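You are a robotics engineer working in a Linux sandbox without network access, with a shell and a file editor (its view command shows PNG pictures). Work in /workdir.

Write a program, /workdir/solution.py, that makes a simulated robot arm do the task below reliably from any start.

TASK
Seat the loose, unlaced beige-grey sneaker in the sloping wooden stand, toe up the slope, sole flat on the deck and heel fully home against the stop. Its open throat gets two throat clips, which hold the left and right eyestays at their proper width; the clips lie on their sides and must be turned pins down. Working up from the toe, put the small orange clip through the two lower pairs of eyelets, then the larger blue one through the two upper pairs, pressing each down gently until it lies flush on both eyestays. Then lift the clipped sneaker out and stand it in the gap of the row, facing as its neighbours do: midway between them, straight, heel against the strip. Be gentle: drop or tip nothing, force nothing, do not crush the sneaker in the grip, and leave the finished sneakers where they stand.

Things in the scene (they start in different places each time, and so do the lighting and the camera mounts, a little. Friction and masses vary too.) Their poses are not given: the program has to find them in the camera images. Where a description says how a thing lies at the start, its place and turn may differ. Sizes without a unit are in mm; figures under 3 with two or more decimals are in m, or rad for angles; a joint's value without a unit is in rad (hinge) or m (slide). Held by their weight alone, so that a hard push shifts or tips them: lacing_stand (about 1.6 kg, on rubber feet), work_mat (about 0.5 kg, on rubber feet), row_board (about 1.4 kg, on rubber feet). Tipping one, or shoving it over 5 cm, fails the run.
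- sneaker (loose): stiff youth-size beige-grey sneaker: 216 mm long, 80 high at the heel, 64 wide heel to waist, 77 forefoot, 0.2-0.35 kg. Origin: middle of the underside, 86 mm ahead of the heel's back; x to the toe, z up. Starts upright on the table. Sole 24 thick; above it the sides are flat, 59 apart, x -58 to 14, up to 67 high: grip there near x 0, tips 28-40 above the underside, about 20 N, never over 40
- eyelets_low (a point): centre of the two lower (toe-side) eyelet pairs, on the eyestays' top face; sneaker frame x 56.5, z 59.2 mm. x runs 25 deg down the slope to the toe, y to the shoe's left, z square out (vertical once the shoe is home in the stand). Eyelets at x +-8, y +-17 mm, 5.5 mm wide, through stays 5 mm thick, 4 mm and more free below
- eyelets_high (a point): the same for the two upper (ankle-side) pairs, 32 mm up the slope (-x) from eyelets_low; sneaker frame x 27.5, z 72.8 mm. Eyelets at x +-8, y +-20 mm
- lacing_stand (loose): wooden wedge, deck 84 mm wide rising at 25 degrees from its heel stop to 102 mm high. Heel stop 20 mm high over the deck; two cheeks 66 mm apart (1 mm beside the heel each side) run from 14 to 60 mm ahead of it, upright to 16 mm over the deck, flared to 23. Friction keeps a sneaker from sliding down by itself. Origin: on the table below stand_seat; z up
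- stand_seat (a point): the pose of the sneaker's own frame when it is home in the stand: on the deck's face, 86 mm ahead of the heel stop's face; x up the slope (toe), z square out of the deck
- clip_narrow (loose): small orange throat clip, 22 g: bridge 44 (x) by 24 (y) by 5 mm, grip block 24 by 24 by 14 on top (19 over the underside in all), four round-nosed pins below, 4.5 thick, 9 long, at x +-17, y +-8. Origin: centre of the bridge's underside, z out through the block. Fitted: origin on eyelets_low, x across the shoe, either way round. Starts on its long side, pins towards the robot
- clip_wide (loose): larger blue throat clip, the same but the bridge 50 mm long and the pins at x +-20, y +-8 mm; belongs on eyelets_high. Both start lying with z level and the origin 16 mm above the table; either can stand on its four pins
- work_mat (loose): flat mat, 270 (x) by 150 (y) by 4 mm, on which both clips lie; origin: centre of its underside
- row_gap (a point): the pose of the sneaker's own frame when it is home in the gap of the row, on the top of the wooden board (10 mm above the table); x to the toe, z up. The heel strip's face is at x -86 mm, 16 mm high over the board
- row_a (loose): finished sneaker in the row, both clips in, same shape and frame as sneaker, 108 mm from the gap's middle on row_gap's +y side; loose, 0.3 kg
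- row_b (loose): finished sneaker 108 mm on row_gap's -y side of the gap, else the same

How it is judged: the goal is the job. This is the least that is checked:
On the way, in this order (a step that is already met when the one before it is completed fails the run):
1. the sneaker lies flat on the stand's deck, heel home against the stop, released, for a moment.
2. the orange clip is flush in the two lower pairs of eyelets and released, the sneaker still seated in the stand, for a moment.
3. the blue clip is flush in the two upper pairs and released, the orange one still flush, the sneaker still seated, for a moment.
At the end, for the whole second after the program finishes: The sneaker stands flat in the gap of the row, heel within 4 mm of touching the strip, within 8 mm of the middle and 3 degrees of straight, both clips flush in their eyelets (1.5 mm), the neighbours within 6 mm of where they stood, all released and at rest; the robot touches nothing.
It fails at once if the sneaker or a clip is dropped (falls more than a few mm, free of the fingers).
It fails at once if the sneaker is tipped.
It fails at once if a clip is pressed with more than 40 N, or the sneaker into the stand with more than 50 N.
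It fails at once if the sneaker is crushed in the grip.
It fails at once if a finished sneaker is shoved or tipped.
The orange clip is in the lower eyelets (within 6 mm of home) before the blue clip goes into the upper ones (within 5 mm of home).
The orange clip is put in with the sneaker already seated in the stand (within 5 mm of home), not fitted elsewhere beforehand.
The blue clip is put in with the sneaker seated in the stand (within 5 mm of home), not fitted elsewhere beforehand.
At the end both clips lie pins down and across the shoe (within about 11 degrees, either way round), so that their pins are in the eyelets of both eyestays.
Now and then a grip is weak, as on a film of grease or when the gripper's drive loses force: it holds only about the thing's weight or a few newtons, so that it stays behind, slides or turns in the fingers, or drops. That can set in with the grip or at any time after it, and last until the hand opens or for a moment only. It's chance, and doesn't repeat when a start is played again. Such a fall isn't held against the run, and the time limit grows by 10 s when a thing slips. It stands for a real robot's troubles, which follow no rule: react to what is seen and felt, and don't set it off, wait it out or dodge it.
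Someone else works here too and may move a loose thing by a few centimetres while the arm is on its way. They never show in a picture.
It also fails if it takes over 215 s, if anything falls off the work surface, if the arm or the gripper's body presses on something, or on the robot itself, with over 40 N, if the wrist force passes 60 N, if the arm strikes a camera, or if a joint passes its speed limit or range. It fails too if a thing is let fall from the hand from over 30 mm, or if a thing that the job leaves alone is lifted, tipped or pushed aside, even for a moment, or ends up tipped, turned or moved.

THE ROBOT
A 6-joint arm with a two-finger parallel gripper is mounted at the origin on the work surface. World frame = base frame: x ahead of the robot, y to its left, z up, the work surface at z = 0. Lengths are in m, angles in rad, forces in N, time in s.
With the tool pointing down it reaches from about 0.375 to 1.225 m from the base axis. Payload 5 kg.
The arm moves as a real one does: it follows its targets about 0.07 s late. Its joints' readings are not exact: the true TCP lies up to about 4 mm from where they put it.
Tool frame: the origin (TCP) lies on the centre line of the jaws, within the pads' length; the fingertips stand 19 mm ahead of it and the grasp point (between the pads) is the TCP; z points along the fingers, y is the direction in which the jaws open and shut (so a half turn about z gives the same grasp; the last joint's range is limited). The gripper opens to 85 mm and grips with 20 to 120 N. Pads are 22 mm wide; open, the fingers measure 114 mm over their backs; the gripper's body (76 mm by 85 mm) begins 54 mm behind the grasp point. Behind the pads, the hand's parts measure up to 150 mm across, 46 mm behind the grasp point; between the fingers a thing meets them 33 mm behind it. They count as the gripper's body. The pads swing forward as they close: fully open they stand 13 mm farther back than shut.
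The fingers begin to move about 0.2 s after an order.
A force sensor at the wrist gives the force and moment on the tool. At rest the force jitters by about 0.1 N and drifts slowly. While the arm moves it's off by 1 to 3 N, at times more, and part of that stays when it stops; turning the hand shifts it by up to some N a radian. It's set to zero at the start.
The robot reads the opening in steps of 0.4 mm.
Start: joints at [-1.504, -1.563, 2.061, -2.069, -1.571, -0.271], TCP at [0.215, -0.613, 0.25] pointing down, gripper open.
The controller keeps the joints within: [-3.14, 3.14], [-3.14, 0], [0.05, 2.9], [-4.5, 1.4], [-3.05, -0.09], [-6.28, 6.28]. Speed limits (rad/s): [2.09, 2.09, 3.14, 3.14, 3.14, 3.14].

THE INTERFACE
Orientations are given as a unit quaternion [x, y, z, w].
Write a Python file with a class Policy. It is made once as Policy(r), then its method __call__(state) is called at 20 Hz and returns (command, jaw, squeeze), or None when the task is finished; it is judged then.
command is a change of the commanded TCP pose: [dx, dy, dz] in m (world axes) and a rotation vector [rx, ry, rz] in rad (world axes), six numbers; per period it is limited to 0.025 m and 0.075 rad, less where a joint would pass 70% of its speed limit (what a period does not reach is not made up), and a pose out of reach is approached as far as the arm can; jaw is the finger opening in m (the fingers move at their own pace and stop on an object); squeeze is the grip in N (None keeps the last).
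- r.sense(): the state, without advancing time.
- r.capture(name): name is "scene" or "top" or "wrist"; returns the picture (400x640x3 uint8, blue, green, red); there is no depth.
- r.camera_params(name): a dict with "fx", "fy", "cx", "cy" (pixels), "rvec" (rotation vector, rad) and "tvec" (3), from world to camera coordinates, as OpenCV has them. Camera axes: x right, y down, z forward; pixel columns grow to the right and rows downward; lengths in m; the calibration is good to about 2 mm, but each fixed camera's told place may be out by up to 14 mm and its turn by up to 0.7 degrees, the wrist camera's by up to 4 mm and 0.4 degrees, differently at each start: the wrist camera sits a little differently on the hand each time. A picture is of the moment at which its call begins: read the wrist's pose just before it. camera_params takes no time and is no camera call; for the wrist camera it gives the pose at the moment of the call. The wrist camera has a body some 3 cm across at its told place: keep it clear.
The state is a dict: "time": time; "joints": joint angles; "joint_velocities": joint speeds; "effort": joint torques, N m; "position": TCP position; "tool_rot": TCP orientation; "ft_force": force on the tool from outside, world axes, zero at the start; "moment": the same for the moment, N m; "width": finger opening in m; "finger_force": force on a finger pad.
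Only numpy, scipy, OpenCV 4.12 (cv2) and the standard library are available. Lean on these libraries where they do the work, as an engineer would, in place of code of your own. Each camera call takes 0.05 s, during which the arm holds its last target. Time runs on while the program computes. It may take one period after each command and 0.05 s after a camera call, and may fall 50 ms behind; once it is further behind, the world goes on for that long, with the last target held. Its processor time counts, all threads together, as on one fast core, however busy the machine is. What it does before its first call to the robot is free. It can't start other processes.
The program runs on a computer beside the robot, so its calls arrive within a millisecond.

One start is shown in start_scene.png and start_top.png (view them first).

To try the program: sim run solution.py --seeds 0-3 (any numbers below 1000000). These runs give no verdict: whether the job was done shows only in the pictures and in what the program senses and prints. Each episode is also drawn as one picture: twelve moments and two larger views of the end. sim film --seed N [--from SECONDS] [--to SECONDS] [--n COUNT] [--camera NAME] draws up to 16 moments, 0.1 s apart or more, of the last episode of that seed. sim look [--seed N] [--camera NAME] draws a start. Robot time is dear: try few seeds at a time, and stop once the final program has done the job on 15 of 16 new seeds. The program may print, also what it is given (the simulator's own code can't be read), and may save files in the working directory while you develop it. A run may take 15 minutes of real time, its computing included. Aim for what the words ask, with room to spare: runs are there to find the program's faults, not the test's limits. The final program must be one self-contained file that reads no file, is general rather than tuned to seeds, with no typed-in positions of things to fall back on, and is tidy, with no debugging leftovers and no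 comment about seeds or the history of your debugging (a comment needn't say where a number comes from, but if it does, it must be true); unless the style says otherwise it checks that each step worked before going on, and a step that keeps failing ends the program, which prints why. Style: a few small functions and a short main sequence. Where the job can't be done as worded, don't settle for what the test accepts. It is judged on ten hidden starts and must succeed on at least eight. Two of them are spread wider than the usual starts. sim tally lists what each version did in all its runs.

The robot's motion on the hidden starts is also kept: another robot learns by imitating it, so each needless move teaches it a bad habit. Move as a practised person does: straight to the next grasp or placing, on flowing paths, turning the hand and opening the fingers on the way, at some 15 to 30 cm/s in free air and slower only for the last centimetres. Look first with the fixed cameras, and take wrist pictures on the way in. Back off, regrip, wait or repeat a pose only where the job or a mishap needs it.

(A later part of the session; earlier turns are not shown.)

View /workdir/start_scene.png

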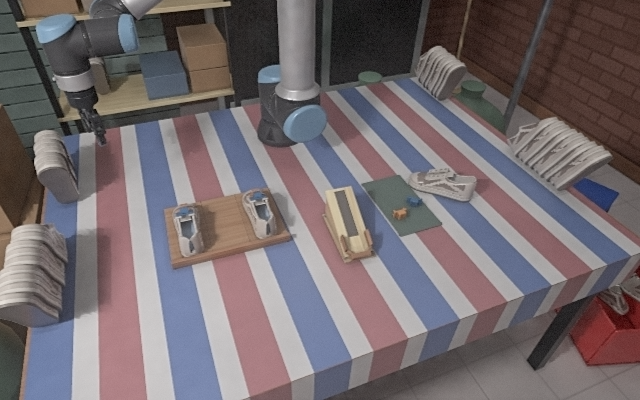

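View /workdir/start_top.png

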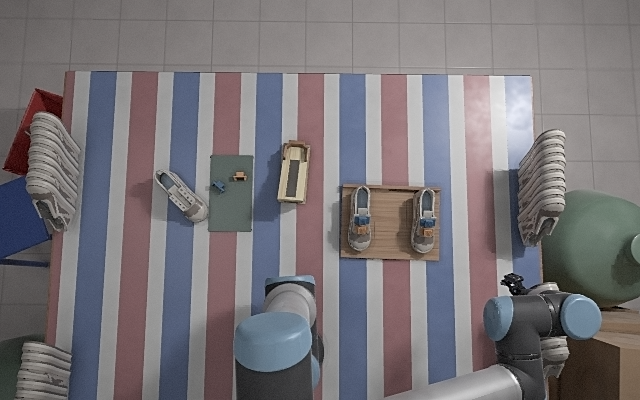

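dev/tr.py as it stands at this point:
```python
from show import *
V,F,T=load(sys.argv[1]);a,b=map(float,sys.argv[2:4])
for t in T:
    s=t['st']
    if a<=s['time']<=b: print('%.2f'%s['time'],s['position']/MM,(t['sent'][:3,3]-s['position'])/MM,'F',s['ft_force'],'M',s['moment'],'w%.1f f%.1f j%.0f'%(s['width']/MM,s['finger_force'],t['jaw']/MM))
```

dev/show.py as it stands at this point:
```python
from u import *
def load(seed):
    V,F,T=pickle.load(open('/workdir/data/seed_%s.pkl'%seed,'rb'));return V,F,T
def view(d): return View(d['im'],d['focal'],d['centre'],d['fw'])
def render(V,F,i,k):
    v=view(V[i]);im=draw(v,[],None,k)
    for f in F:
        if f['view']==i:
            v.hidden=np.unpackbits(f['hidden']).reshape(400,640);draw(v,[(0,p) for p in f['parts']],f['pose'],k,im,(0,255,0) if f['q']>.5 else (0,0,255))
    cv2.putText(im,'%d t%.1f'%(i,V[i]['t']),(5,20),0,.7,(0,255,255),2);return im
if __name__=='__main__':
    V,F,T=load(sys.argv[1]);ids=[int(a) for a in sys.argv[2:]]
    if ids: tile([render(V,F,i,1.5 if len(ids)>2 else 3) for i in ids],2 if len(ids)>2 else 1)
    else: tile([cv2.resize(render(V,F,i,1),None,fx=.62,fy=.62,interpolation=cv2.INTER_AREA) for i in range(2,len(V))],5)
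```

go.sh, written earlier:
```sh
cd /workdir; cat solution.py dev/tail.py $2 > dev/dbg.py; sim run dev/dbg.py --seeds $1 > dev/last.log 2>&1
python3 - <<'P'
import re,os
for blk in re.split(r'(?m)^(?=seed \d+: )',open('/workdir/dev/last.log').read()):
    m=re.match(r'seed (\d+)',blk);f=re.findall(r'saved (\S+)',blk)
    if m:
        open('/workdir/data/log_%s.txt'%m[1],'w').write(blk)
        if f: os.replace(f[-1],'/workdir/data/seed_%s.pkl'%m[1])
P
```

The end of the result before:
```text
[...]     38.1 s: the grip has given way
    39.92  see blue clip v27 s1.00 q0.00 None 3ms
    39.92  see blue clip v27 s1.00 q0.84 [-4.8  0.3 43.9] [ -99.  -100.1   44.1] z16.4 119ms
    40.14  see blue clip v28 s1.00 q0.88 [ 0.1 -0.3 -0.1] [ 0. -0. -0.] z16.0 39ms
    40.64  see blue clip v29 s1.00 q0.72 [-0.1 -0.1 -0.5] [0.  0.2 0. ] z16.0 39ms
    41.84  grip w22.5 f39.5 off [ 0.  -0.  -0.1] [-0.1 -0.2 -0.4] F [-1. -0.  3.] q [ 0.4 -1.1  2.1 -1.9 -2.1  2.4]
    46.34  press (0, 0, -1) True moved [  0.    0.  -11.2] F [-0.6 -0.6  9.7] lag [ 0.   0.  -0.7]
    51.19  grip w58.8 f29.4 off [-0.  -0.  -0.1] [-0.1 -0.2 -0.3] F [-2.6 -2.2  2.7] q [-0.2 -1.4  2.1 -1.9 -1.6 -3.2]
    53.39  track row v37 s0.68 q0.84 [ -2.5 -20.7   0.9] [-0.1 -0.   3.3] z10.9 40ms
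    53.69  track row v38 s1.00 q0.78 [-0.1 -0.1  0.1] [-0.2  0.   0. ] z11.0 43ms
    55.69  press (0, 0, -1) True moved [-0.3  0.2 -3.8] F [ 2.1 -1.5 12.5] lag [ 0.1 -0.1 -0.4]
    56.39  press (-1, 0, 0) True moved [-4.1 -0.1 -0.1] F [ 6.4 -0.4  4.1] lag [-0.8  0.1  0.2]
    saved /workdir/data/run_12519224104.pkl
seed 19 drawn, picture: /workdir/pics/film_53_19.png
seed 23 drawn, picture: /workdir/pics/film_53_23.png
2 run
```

```bash
cd /workdir/dev; python3 tr.py 19 22.9 23.9 | cut -c1-6,60-; sed -n '/21.78/,/25.34/p' ../data/log_23.txt | cut -c1-140;sed -n '/23.18/,/27.43/p' ../data/log_19.txt | cut -c1-140; python3 - <<'E'
from show import *
ims=[]
for s,ids in (('19',(12,14,15,16)),('23',(13,15,16,17))):
    V,F,T=load(s);ims+=[render(V,F,k,1.4)[:,200:680] for k in ids]
tile(ims,4)
E
```

View /workdir/pics/z.png

```text
22.93   -0.12] M [ 1.45 -0.17 -0.01] w60.0 f0.0 j32
22.98 4 -0.07] M [ 1.45 -0.16  0.  ] w54.2 f0.0 j32
23.02 2 -0.38] M [ 1.44 -0.17  0.  ] w47.0 f0.0 j32
23.07 0.69  8.16] M [-0.02  0.37 -0.34] w42.4 f39.6 j32
23.12 0.47  6.14] M [ 0.21  0.24 -0.23] w42.4 f39.8 j32
23.18 0.2   6.  ] M [ 0.23  0.21 -0.21] w42.4 f39.8 j32
23.23 0.01  4.55] M [ 0.48  0.07 -0.1 ] w42.4 f39.9 j32
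23.27 0.18 -0.93] M [ 1.52 -0.16 -0.01] w42.4 f40.3 j32
23.32 8 -0.65] M [ 1.56 -0.18 -0.01] w43.5 f12.4 j32
23.38 3 -0.99] M [ 1.56 -0.18 -0.02] w43.9 f5.8 j32
23.43 0.38 -0.96] M [ 1.56 -0.19 -0.01] w43.9 f5.3 j32
23.48 1.32 -0.3 ] M [ 1.51 -0.18 -0.02] w43.9 f5.1 j32
23.52 7 -0.63] M [ 1.45 -0.17  0.  ] w43.9 f5.1 j32
23.57 0.92 -1.49] M [ 1.39 -0.16  0.  ] w43.9 f5.1 j32
23.62 0.52 -0.29] M [ 1.4  -0.18 -0.01] w43.9 f5.1 j32
23.68 0.15 -0.13] M [ 1.42 -0.16  0.  ] w43.9 f5.1 j32
23.73 0.19 -0.38] M [ 1.46 -0.17  0.01] w43.9 f5.1 j32
23.82 0.3  -0.65] M [ 1.5  -0.18 -0.02] w43.9 f5.1 j32
23.88 6 -0.91] M [ 1.49 -0.13 -0.05] w43.9 f5.1 j32
    21.78  grip w41.3 f39.8 off [ 0.1 -0.1 -0.2] [-0.1 -0.1 -0.1] F [-1.7 -1.2  5.9] q [ 0.2 -1.2  2.1 -1.9 -2.1  2.5]
    21.98  held orange clip v16 s0.91 q0.49 None 43ms
    22.0 s: the orange clip has slipped in the fingers
    22.43  held orange clip v17 s0.91 q0.56 [ 1.3 -0.8  0.1] [-0.2  0.1  0.3] 23ms
    25.34  press (0, 0, -1) True moved [ 0.1  0.  -4.7] F [-1.2 -1.3  5.2] lag [-0.  -0.  -0.5]
    23.18  grip w42.4 f39.8 off [ 0.1 -0.2 -0.1] [0. 0. 0.] F [-1.   0.2  6. ] q [ 0.3 -1.4  2.5 -2.3 -2.3  2.1]
    23.3 s: the grip has given way
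    23.73  held orange clip v15 s1.00 q0.89 [ 0.   1.2 -1.5] [-0.2  0.   0. ] 8ms
    27.43  press (0, 0, -1) True moved [  0.1   0.  -12.2] F [-1.1 -0.4  9.4] lag [-0.1 -0.  -0.4]
```

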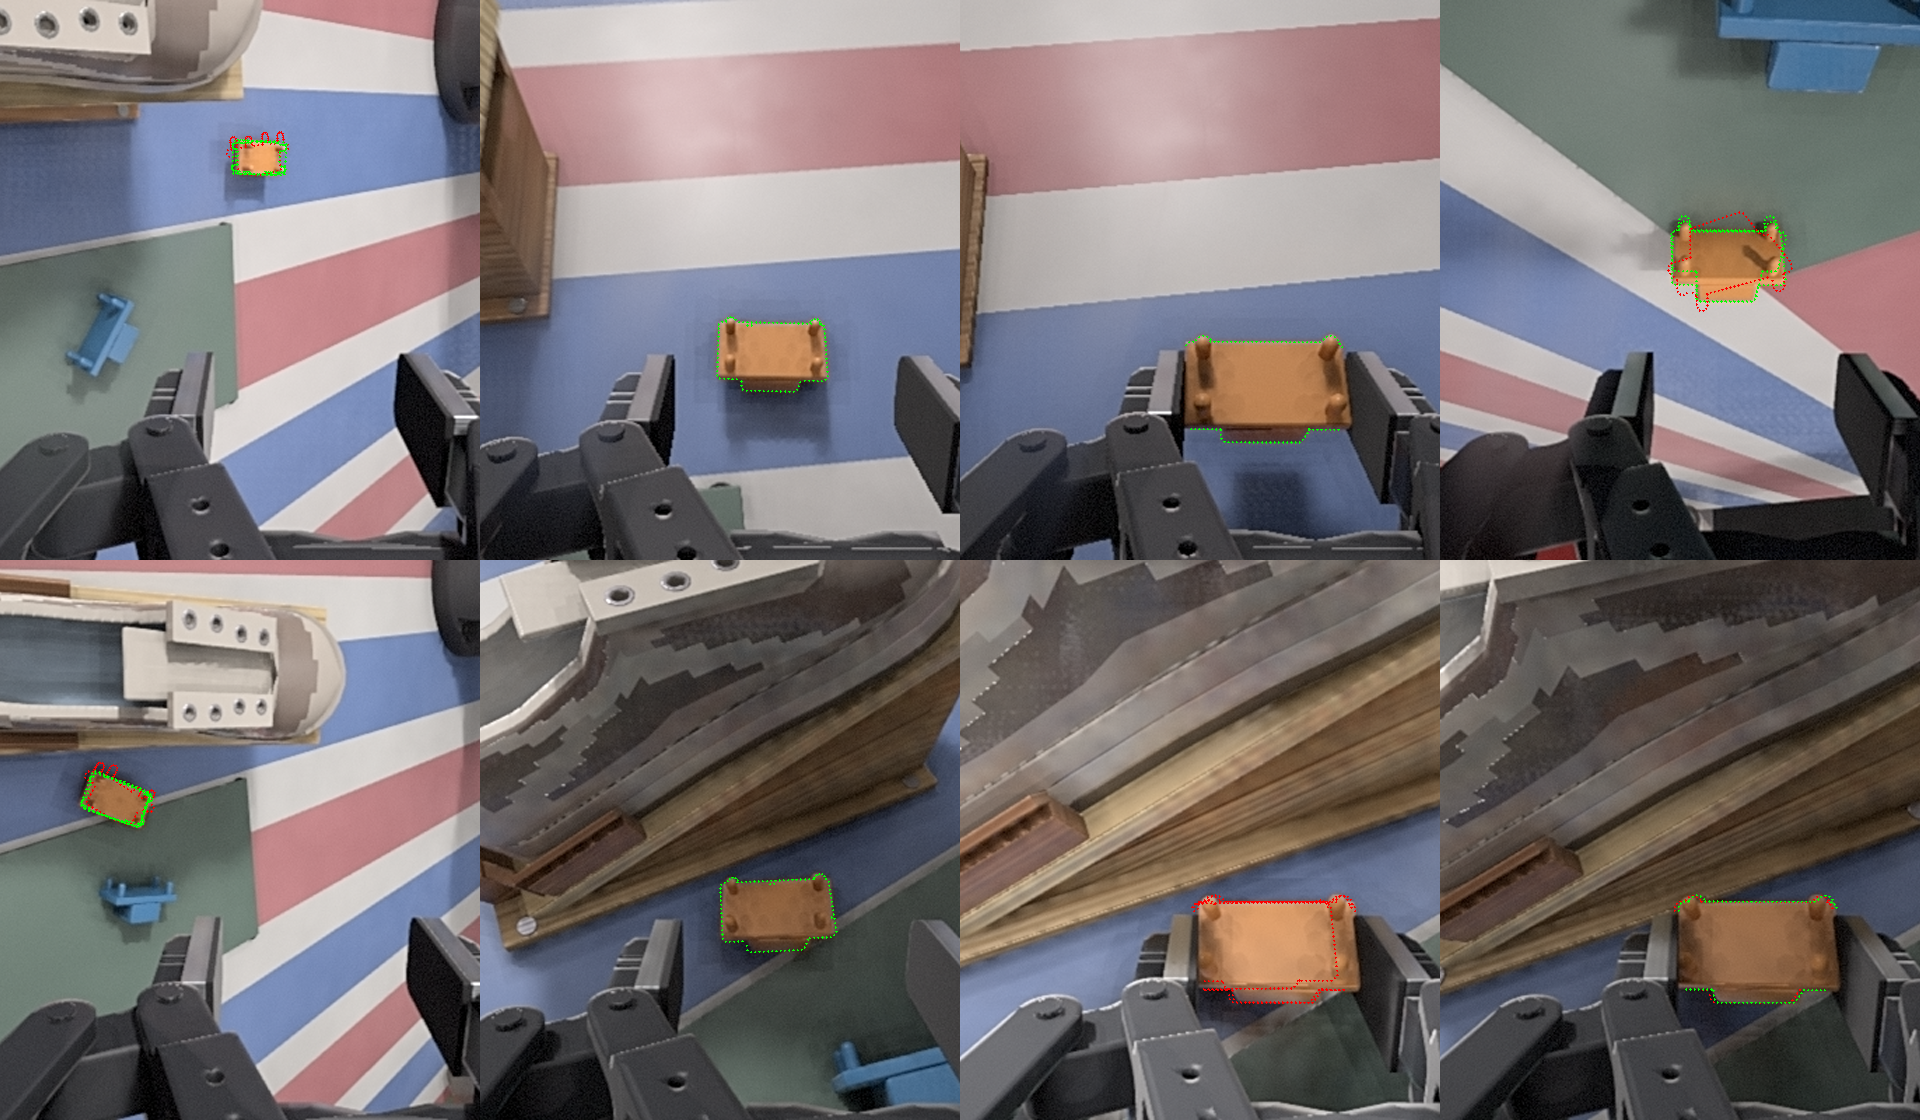

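```bash
cd /workdir; (cat dev/inj.py; echo "INJ=(2,3.3)") > dev/i1.py; bash dev/go.sh 11,13 dev/i1.py; grep -v "held\|track st\|track row" dev/last.log | cut -c1-160;  (cat dev/inj.py; echo "INJ=(1,1.0)") > dev/i1.py; bash dev/go.sh 8,9 dev/i1.py; grep -v "held\|see \|track row" dev/last.log | cut -c1-160
```

```text
seed 11: ran (49.09 s, 0.74 s of it while the program computed)
  peaks (forces smoothed over 0.04 s; joint_speed as a share of its limit): {'wrist_N': 13.04, 'joint_speed': 0.48}
  printed:
    5.32  track sneaker v2 s1.00 q0.59 [11.  -9.2 -1.5] [ 0.   0.1 -1.2] z-1.5 48ms
    5.77  track sneaker v3 s1.00 q0.79 [-2.5 -1.9 -1. ] [-0.2  0.1 -0.6] z-2.6 40ms
    7.02  grip w58.8 f28.8 off [ 0.1  0.1 -0.1] [-0.  0.  0.] F [0.7 1.3 1.9] q [ 0.5 -1.4  2.4 -2.5 -1.6 -1.3]
    11.62  press (0, 0, -1) True moved [-0.3  0.1 -3. ] F [ 1.7 -0.5  6.2] lag [ 0.2 -0.  -0.5]
    12.37  press (-1, 0, 0) True moved [-4.3 -0.  -0.1] F [6.9 0.3 3.8] lag [-0.7  0.   0.1]
    13.22  track sneaker v8 s1.00 q0.92 [ 0.7 -0.4 -1.4] [0.  0.1 0. ] z50.6 35ms
    14.47  see orange clip v9 s1.00 q0.63 [ 3.6  0.7 15.5] [ 0.  3. -0.] z16.7 43ms
    14.97  see orange clip v10 s1.00 q0.75 [-1.8 -0.8 -0.3] [-0.1 -0.3  0.1] z15.9 35ms
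    16.17  grip w22.5 f39.3 off [-0.   0.  -0.1] [ 0. -0.  0.] F [0.9 1.2 2.4] q [ 0.2 -1.1  1.8 -1.6 -1.6 -3.2]
    16.3 s: the grip has given way
    19.22  press (0, 0, -1) True moved [  0.2   0.  -10.7] F [-0.2  0.   6.4] lag [-0.1 -0.  -0.4]
    inject 19.4667 [578.5 247.5  23.5]
    inject 19.5167 [578.5 247.5  23.5]
    inject 19.5667 [578.5 247.5  23.4]
    inject 19.6167 [578.5 247.5  23.4]
    inject 19.6667 [578.5 247.5  23.4]
    inject 19.7167 [578.5 247.5  23.4]
    20.72  see orange clip v12 s1.00 q0.00 None 8ms
    20.72  see orange clip v12 s1.00 q0.76 [16.   0.6 25.1] [-99.6 -99.6  43.5] z16.0 112ms
    20.99  see orange clip v13 s1.00 q0.80 [-0.1 -0.  -0. ] [-0.   0.4 -0. ] z16.0 40ms
    21.49  see orange clip v14 s1.00 q0.85 [-0.1 -0.6 -0.1] [ 0.  -0.1  0. ] z15.3 43ms
    22.69  grip w22.5 f39.8 off [ 0.   0.  -0.1] [ 0. -0.  0.] F [0.9 1.4 2.8] q [ 0.2 -1.1  1.8 -1.6 -1.6 -3.2]
    25.79  track sneaker v16 s1.00 q0.75 [ 0.3  1.4 -0.7] [-0.3 -0.1 -0.8] z50.1 44ms
    26.09  track sneaker v17 s1.00 q0.84 [-0.6 -0.1 -0.9] [0.7 0.1 0.7] z49.0 39ms
    28.24  press (0, 0, -1) True moved [  0.   -0.  -10.7] F [-0.4 -1.9 12.5] lag [-0.   0.  -0.5]
    30.54  see blue clip v19 s1.00 q0.76 [ 13.6  -1.  -10.8] [0.  4.9 0. ] z15.0 39ms
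    31.09  see blue clip v20 s1.00 q0.67 [ 0.7 -1.2  0.5] [ 0.  -1.1  0. ] z13.8 40ms
    32.34  grip w22.5 f40.2 off [ 0.   0.1 -0. ] [-0.  0. -0.] F [-3.  -2.1  6.3] q [-0.3 -1.4  2.6 -2.7 -1.  -1.7]
    34.19  track sneaker v22 s0.98 q0.68 [ 3.   1.4 -4.7] [-0.5 -0.3 -0.4] z46.0 35ms
    34.49  track sneaker v23 s0.99 q0.81 [-2.6 -1.5  4.7] [0.4 0.1 0.4] z49.2 39ms
    34.59  track sneaker v24 s0.96 q0.93 [ 0.2 -0.3 -0. ] [0.2 0.1 0.1] z49.3 35ms
    36.74  press (0, 0, -1) True moved [  0.   -0.  -10.6] F [-0.2 -1.2 10.1] lag [ 0.   0.1 -0.5]
    39.94  track sneaker v26 s1.00 q0.79 [-0.6 -1.6  0.1] [-0.4  0.1 -0.3] z49.1 32ms
    40.34  track sneaker v27 s1.00 q0.85 [ 0.4  0.6 -1. ] [0.1 0.  0.3] z48.4 31ms
    41.59  grip w58.8 f29.3 off [-0.  -0.  -0.1] [ 0. -0.  0.] F [-0.   0.3  2.4] q [-0.4 -1.4  2.1 -1.9 -1.7  3. ]
    45.74  press (0, 0, -1) True moved [-0.   0.  -3.7] F [ 1.  -0.9  7.7] lag [-0.1  0.2 -0.4]
    46.49  press (-1, 0, 0) True moved [-4.5 -0.1 -0.1] F [ 6.1 -0.1  1.1] lag [-0.8  0.2  0.3]
    47.34  track sneaker v32 s1.00 q0.81 [0.2 0.1 1.5] [ 0.2  0.2 -0. ] z11.7 36ms
    saved /workdir/data/run_113543410543.pkl
seed 13: ran (48.49 s, 0.69 s of it while the program computed)
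  peaks (forces smoothed over 0.04 s; joint_speed as a share of its limit): {'wrist_N': 13.02, 'joint_speed': 0.48}; upsets: ['sneaker was moved 32 mm at 5.1 s'
  printed:
    5.72  track sneaker v2 s0.93 q0.92 [ 23.  -53.4   0.7] [-0.1 -0.   6.3] z0.7 43ms
    6.17  track sneaker v3 s0.98 q0.89 [0.1 0.  0.2] [ 0.   0.1 -0. ] z0.9 43ms
    6.57  track sneaker v4 s1.00 q0.91 [-0.   0.1 -0.3] [ 0.1 -0.   0. ] z0.6 44ms
    7.82  grip w58.8 f29.7 off [-0.  -0.1 -0.1] [ 0.  0. -0.] F [0.6 0.2 1.7] q [ 0.5 -1.3  2.2 -2.5 -1.6  1.5]
    12.87  press (0, 0, -1) True moved [-0.3 -0.  -2.9] F [ 1.7 -0.2  7.1] lag [ 0.3 -0.  -0.6]
    13.67  press (-1, 0, 0) True moved [-4.3  0.  -0.1] F [7.5 0.2 5. ] lag [-0.5 -0.   0.1]
    14.52  track sneaker v9 s1.00 q0.93 [ 0.6 -0.3 -1.9] [0.  0.2 0.3] z49.7 35ms
    15.47  see orange clip v10 s1.00 q0.75 [ -6.6   0.6 -23.2] [  0.  -10.9   0. ] z16.6 40ms
    16.07  see orange clip v11 s1.00 q0.85 [-0.3  0.7  0.4] [-0. -0.  0.] z17.3 39ms
    17.27  grip w22.5 f39.3 off [ 0.  -0.  -0.2] [-0. -0.  0.] F [2.8 1.  1.6] q [ 0.1 -1.   1.8 -1.6 -1.5  3.2]
    19.82  track sneaker v13 s1.00 q0.93 [-0.7  0.7  0.3] [0.3 0.1 0. ] z49.7 39ms
    20.12  track sneaker v14 s1.00 q0.94 [-0.1 -0.1  0.1] [ 0.   0.  -0.1] z49.7 35ms
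    inject 20.5667 [496.4  70.6 174.7]
    inject 20.6167 [496.5  70.6 172.6]
    inject 20.6667 [496.5  70.6 170.7]
    inject 20.7167 [496.5  70.6 169.2]
    inject 20.7667 [496.5  70.6 167.9]
    20.8 s: the grip has given way
    inject 20.8167 [496.5  70.6 166.9]
    22.62  see orange clip v15 s1.00 q0.55 [0.1 2.6 1.7] [-0.8  0.2 -0.2] z128.8 119ms
    22.84  see orange clip v16 s1.00 q0.56 [ 0.1 -2.5 -1.9] [-0.5  0.7 -0.2] z126.9 35ms
    23.34  see orange clip v17 s1.00 q0.59 [ 0.  -0.8 -0.6] [-0.3 -0.3 -0. ] z126.4 39ms
    24.54  grip w22.5 f39.6 off [-0.  -0.  -0.1] [0. 0. 0.] F [ 1.9 -0.7  1.9] q [-0.2 -1.3  2.  -1.4 -1.5  0. ]
    25.19  track sneaker v19 s1.00 q0.94 [ 0.1 -0.  -0.1] [-0.  -0.   0.1] z49.7 44ms
    25.49  track sneaker v20 s1.00 q0.93 [-0. -0.  0.] [-0. -0. -0.] z49.7 40ms
    27.64  press (0, 0, -1) True moved [  0.    0.1 -10.9] F [0.4 0.7 5.2] lag [-0.  -0.  -0.6]
    29.89  see blue clip v22 s1.00 q0.66 [21.3 -1.1 -7.8] [ 0.   5.9 -0. ] z14.9 39ms
    30.44  see blue clip v23 s1.00 q0.78 [-0.   0.6  0.1] [-0.1 -0.   0. ] z15.5 39ms
    31.64  grip w22.5 f40.2 off [ 0.1 -0.  -0.1] [0. 0. 0.] F [-1.4  1.   2.2] q [ 0.5 -1.3  2.5 -2.7 -2.3  1.6]
    33.44  track sneaker v25 s1.00 q0.85 [ 0.3 -0.   0.1] [-0.1 -0.3  0.1] z49.9 31ms
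    33.74  track sneaker v26 s0.97 q0.93 [ 0.3  0.  -0.4] [ 0.1  0.  -0. ] z49.7 31ms
    35.94  press (0, 0, -1) True moved [ -0.    0.  -11.1] F [-0.2 -0.7 11. ] lag [-0.  -0.  -0.6]
    39.14  track sneaker v28 s1.00 q0.78 [ 0.6 -0.7  0. ] [-0.1 -0.1 -0.1] z49.9 31ms
    39.54  track sneaker v29 s1.00 q0.75 [-0.   0.1  0.1] [0.1 0.  0. ] z50.0 27ms
    40.79  grip w58.8 f29.3 off [-0.  -0.  -0.1] [-0. -0.  0.] F [ 1.9 -0.2  1.8] q [-0.2 -1.4  2.2 -1.9 -1.6  3.2]
    45.09  press (0, 0, -1) True moved [-0.1  0.1 -4.1] F [ 1.8 -1.9 11.5] lag [-0.  -0.  -0.5]
    45.89  press (-1, 0, 0) True moved [-4.4 -0.1 -0.1] F [4.6 0.1 1.1] lag [-0.8  0.1  0.2]
    46.74  track sneaker v34 s1.00 q0.86 [ 0.3  0.3 -0.9] [ 0.2 -0.1 -0.2] z9.9 35ms
    saved /workdir/data/run_103489970452.pkl
seed 11 drawn, picture: /workdir/pics/film_55_11.png
seed 13 drawn, picture: /workdir/pics/film_55_13.png
2 run
seed 8: ran (15.08 s, 1.48 s of it while the program computed)
  peaks (forces smoothed over 0.04 s; joint_speed as a share of its limit): {'wrist_N': 4.57, 'joint_speed': 0.41}; upsets: ['sneaker was moved 16 mm at 5.1 s']
  printed:
    5.26  track sneaker v2 s1.00 q0.71 [-17.2  -9.8  -0.1] [-0.1  0.  -6.2] z-0.1 44ms
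    5.71  track sneaker v3 s1.00 q0.92 [ 0.3  1.3 -0.9] [0.1 0.  0.1] z-1.0 44ms
    6.96  grip w58.8 f30.1 off [-0.1 -0.1 -0.1] [ 0. -0. -0.] F [-0.3  1.8  1.6] q [ 0.4 -1.3  2.2 -2.5 -1.6  2.8]
    inject 8.0083 [521.7 364.  116.7]
    inject 8.0583 [521.8 350.2 119.2]
    inject 8.1083 [521.5 336.5 121.8]
    inject 8.1583 [521.  322.8 124.4]
    inject 8.2083 [520.  309.1 127. ]
    8.3 s: the grip has given way
    inject 8.2583 [518.9 295.5 129.6]
    Giving up: the sneaker can't be found, or lies so that it can't be taken
    saved /workdir/data/run_135764494418.pkl
seed 9: ran (53.9 s, 0.85 s of it while the program computed)
  peaks (forces smoothed over 0.04 s; joint_speed as a share of its limit): {'wrist_N': 12.76, 'joint_speed': 0.51}; upsets: ['sneaker was moved 22 mm at 5.0 s'
  printed:
    5.17  track sneaker v2 s0.99 q0.69 [-12.9  -8.8   0.6] [-0.  -0.1 -6.7] z0.6 43ms
    5.62  track sneaker v3 s1.00 q0.88 [-0.2  0.8 -0.7] [0.  0.1 0.2] z-0.1 43ms
    6.88  grip w58.8 f29.7 off [-0.1 -0.  -0.1] [ 0. -0.  0.] F [-0.8 -0.5  1.7] q [ 0.4 -1.3  2.2 -2.5 -1.6  3.1]
    inject 7.925 [581.7 346.8 114.8]
    inject 7.975 [588.5 334.7 116.7]
    inject 8.025 [595.  322.4 118.7]
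    inject 8.075 [601.3 310.  120.6]
    inject 8.125 [607.3 297.5 122.6]
    8.2 s: the grip has given way
    10.65  track sneaker v6 s1.00 q0.79 [-1.  -0.3  0.1] [-0.   0.   0.1] z14.5 43ms
    11.05  track sneaker v7 s1.00 q0.86 [ 0.4 -0.7 -1.6] [-0.2  0.1  0.3] z13.1 43ms
    12.30  grip w59.2 f28.9 off [-0.2 -0.  -0.3] [ 0. -0. -0.] F [-1.3 -1.   3.3] q [ 0.1 -1.2  2.  -2.2 -1.5  3. ]
    13.80  track stand v9 s0.85 q0.95 [12.2  9.3 -5.8] [-0.4  0.1 -0.8] z49.9 51ms
    14.10  track stand v10 s0.85 q0.95 [-0.1 -0.3 -0. ] [0.1 0.  0.2] z49.8 51ms
    19.75  press (0, 0, -1) False moved [  0.1   0.2 -11.5] F [1.  0.4 4.5] lag [ 0.2 -0.1 -0.5]
    22.85  press (-1, 0, 0) True moved [-9.8 -0.   0. ] F [4.  0.1 1. ] lag [-0.3 -0.   0.1]
    23.70  track sneaker v12 s0.94 q0.95 [5.7 0.2 7.4] [-0.4  0.1 -0.5] z50.3 47ms
    26.90  grip w22.5 f39.5 off [ 0.  -0.  -0.1] [ 0. -0.  0.] F [-1.  -0.1  3.3] q [ 0.2 -1.2  2.  -1.8 -1.7  2.9]
    29.25  track sneaker v16 s0.98 q0.94 [-1.2  0.9  0.1] [0.2 0.4 0.1] z49.9 44ms
    29.55  track sneaker v17 s1.00 q0.95 [-0.2 -0.1 -0.3] [-0.   0.  -0.2] z49.5 35ms
    31.75  press (0, 0, -1) True moved [  0.    0.  -10.8] F [-0.2 -0.4  6.9] lag [-0.   0.  -0.6]
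    36.35  grip w22.5 f40.1 off [ 0.  -0.  -0.2] [ 0. -0.  0.] F [-0.7 -0.5  2.3] q [ 0.2 -1.   1.8 -1.6 -1.6  3.1]
    38.85  track sneaker v22 s0.95 q0.87 [0.8 0.1 0.2] [-0.1 -0.4  0.2] z50.0 31ms
    39.15  track sneaker v23 s0.94 q0.91 [-0.1 -0.2 -0.4] [ 0.1 -0.1 -0.2] z49.6 31ms
    41.35  press (0, 0, -1) True moved [  0.    0.  -10.9] F [-0.3 -0.7  9.8] lag [-0.   0.  -0.7]
    44.55  track sneaker v25 s0.98 q0.74 [ 0.7 -0.7 -0.1] [ 0.  -0.1  0.1] z49.8 32ms
    44.95  track sneaker v26 s0.99 q0.81 [-0.   0.3 -0.5] [-0.1  0.1 -0.2] z49.3 35ms
    46.20  grip w58.8 f28.9 off [-0.  -0.  -0.1] [ 0. -0.  0.] F [-1.8 -0.8  1.7] q [-0.4 -1.3  2.  -1.9 -1.6  3. ]
    50.50  press (0, 0, -1) True moved [-0.1  0.1 -3.2] F [ 1.5 -1.4  9. ] lag [-0.   0.  -0.5]
    51.30  press (-1, 0, 0) True moved [-4.9 -0.1 -0.1] F [ 6.5 -0.3  3.4] lag [-0.8  0.1  0.2]
    52.15  track sneaker v32 s0.99 q0.84 [ 0.4 -0.3 -0.2] [0.1 0.1 0.2] z11.3 27ms
    saved /workdir/data/run_203081503486.pkl
seed 8 drawn, picture: /workdir/pics/film_57_8.png
seed 9 drawn, picture: /workdir/pics/film_57_9.png
2 run
```

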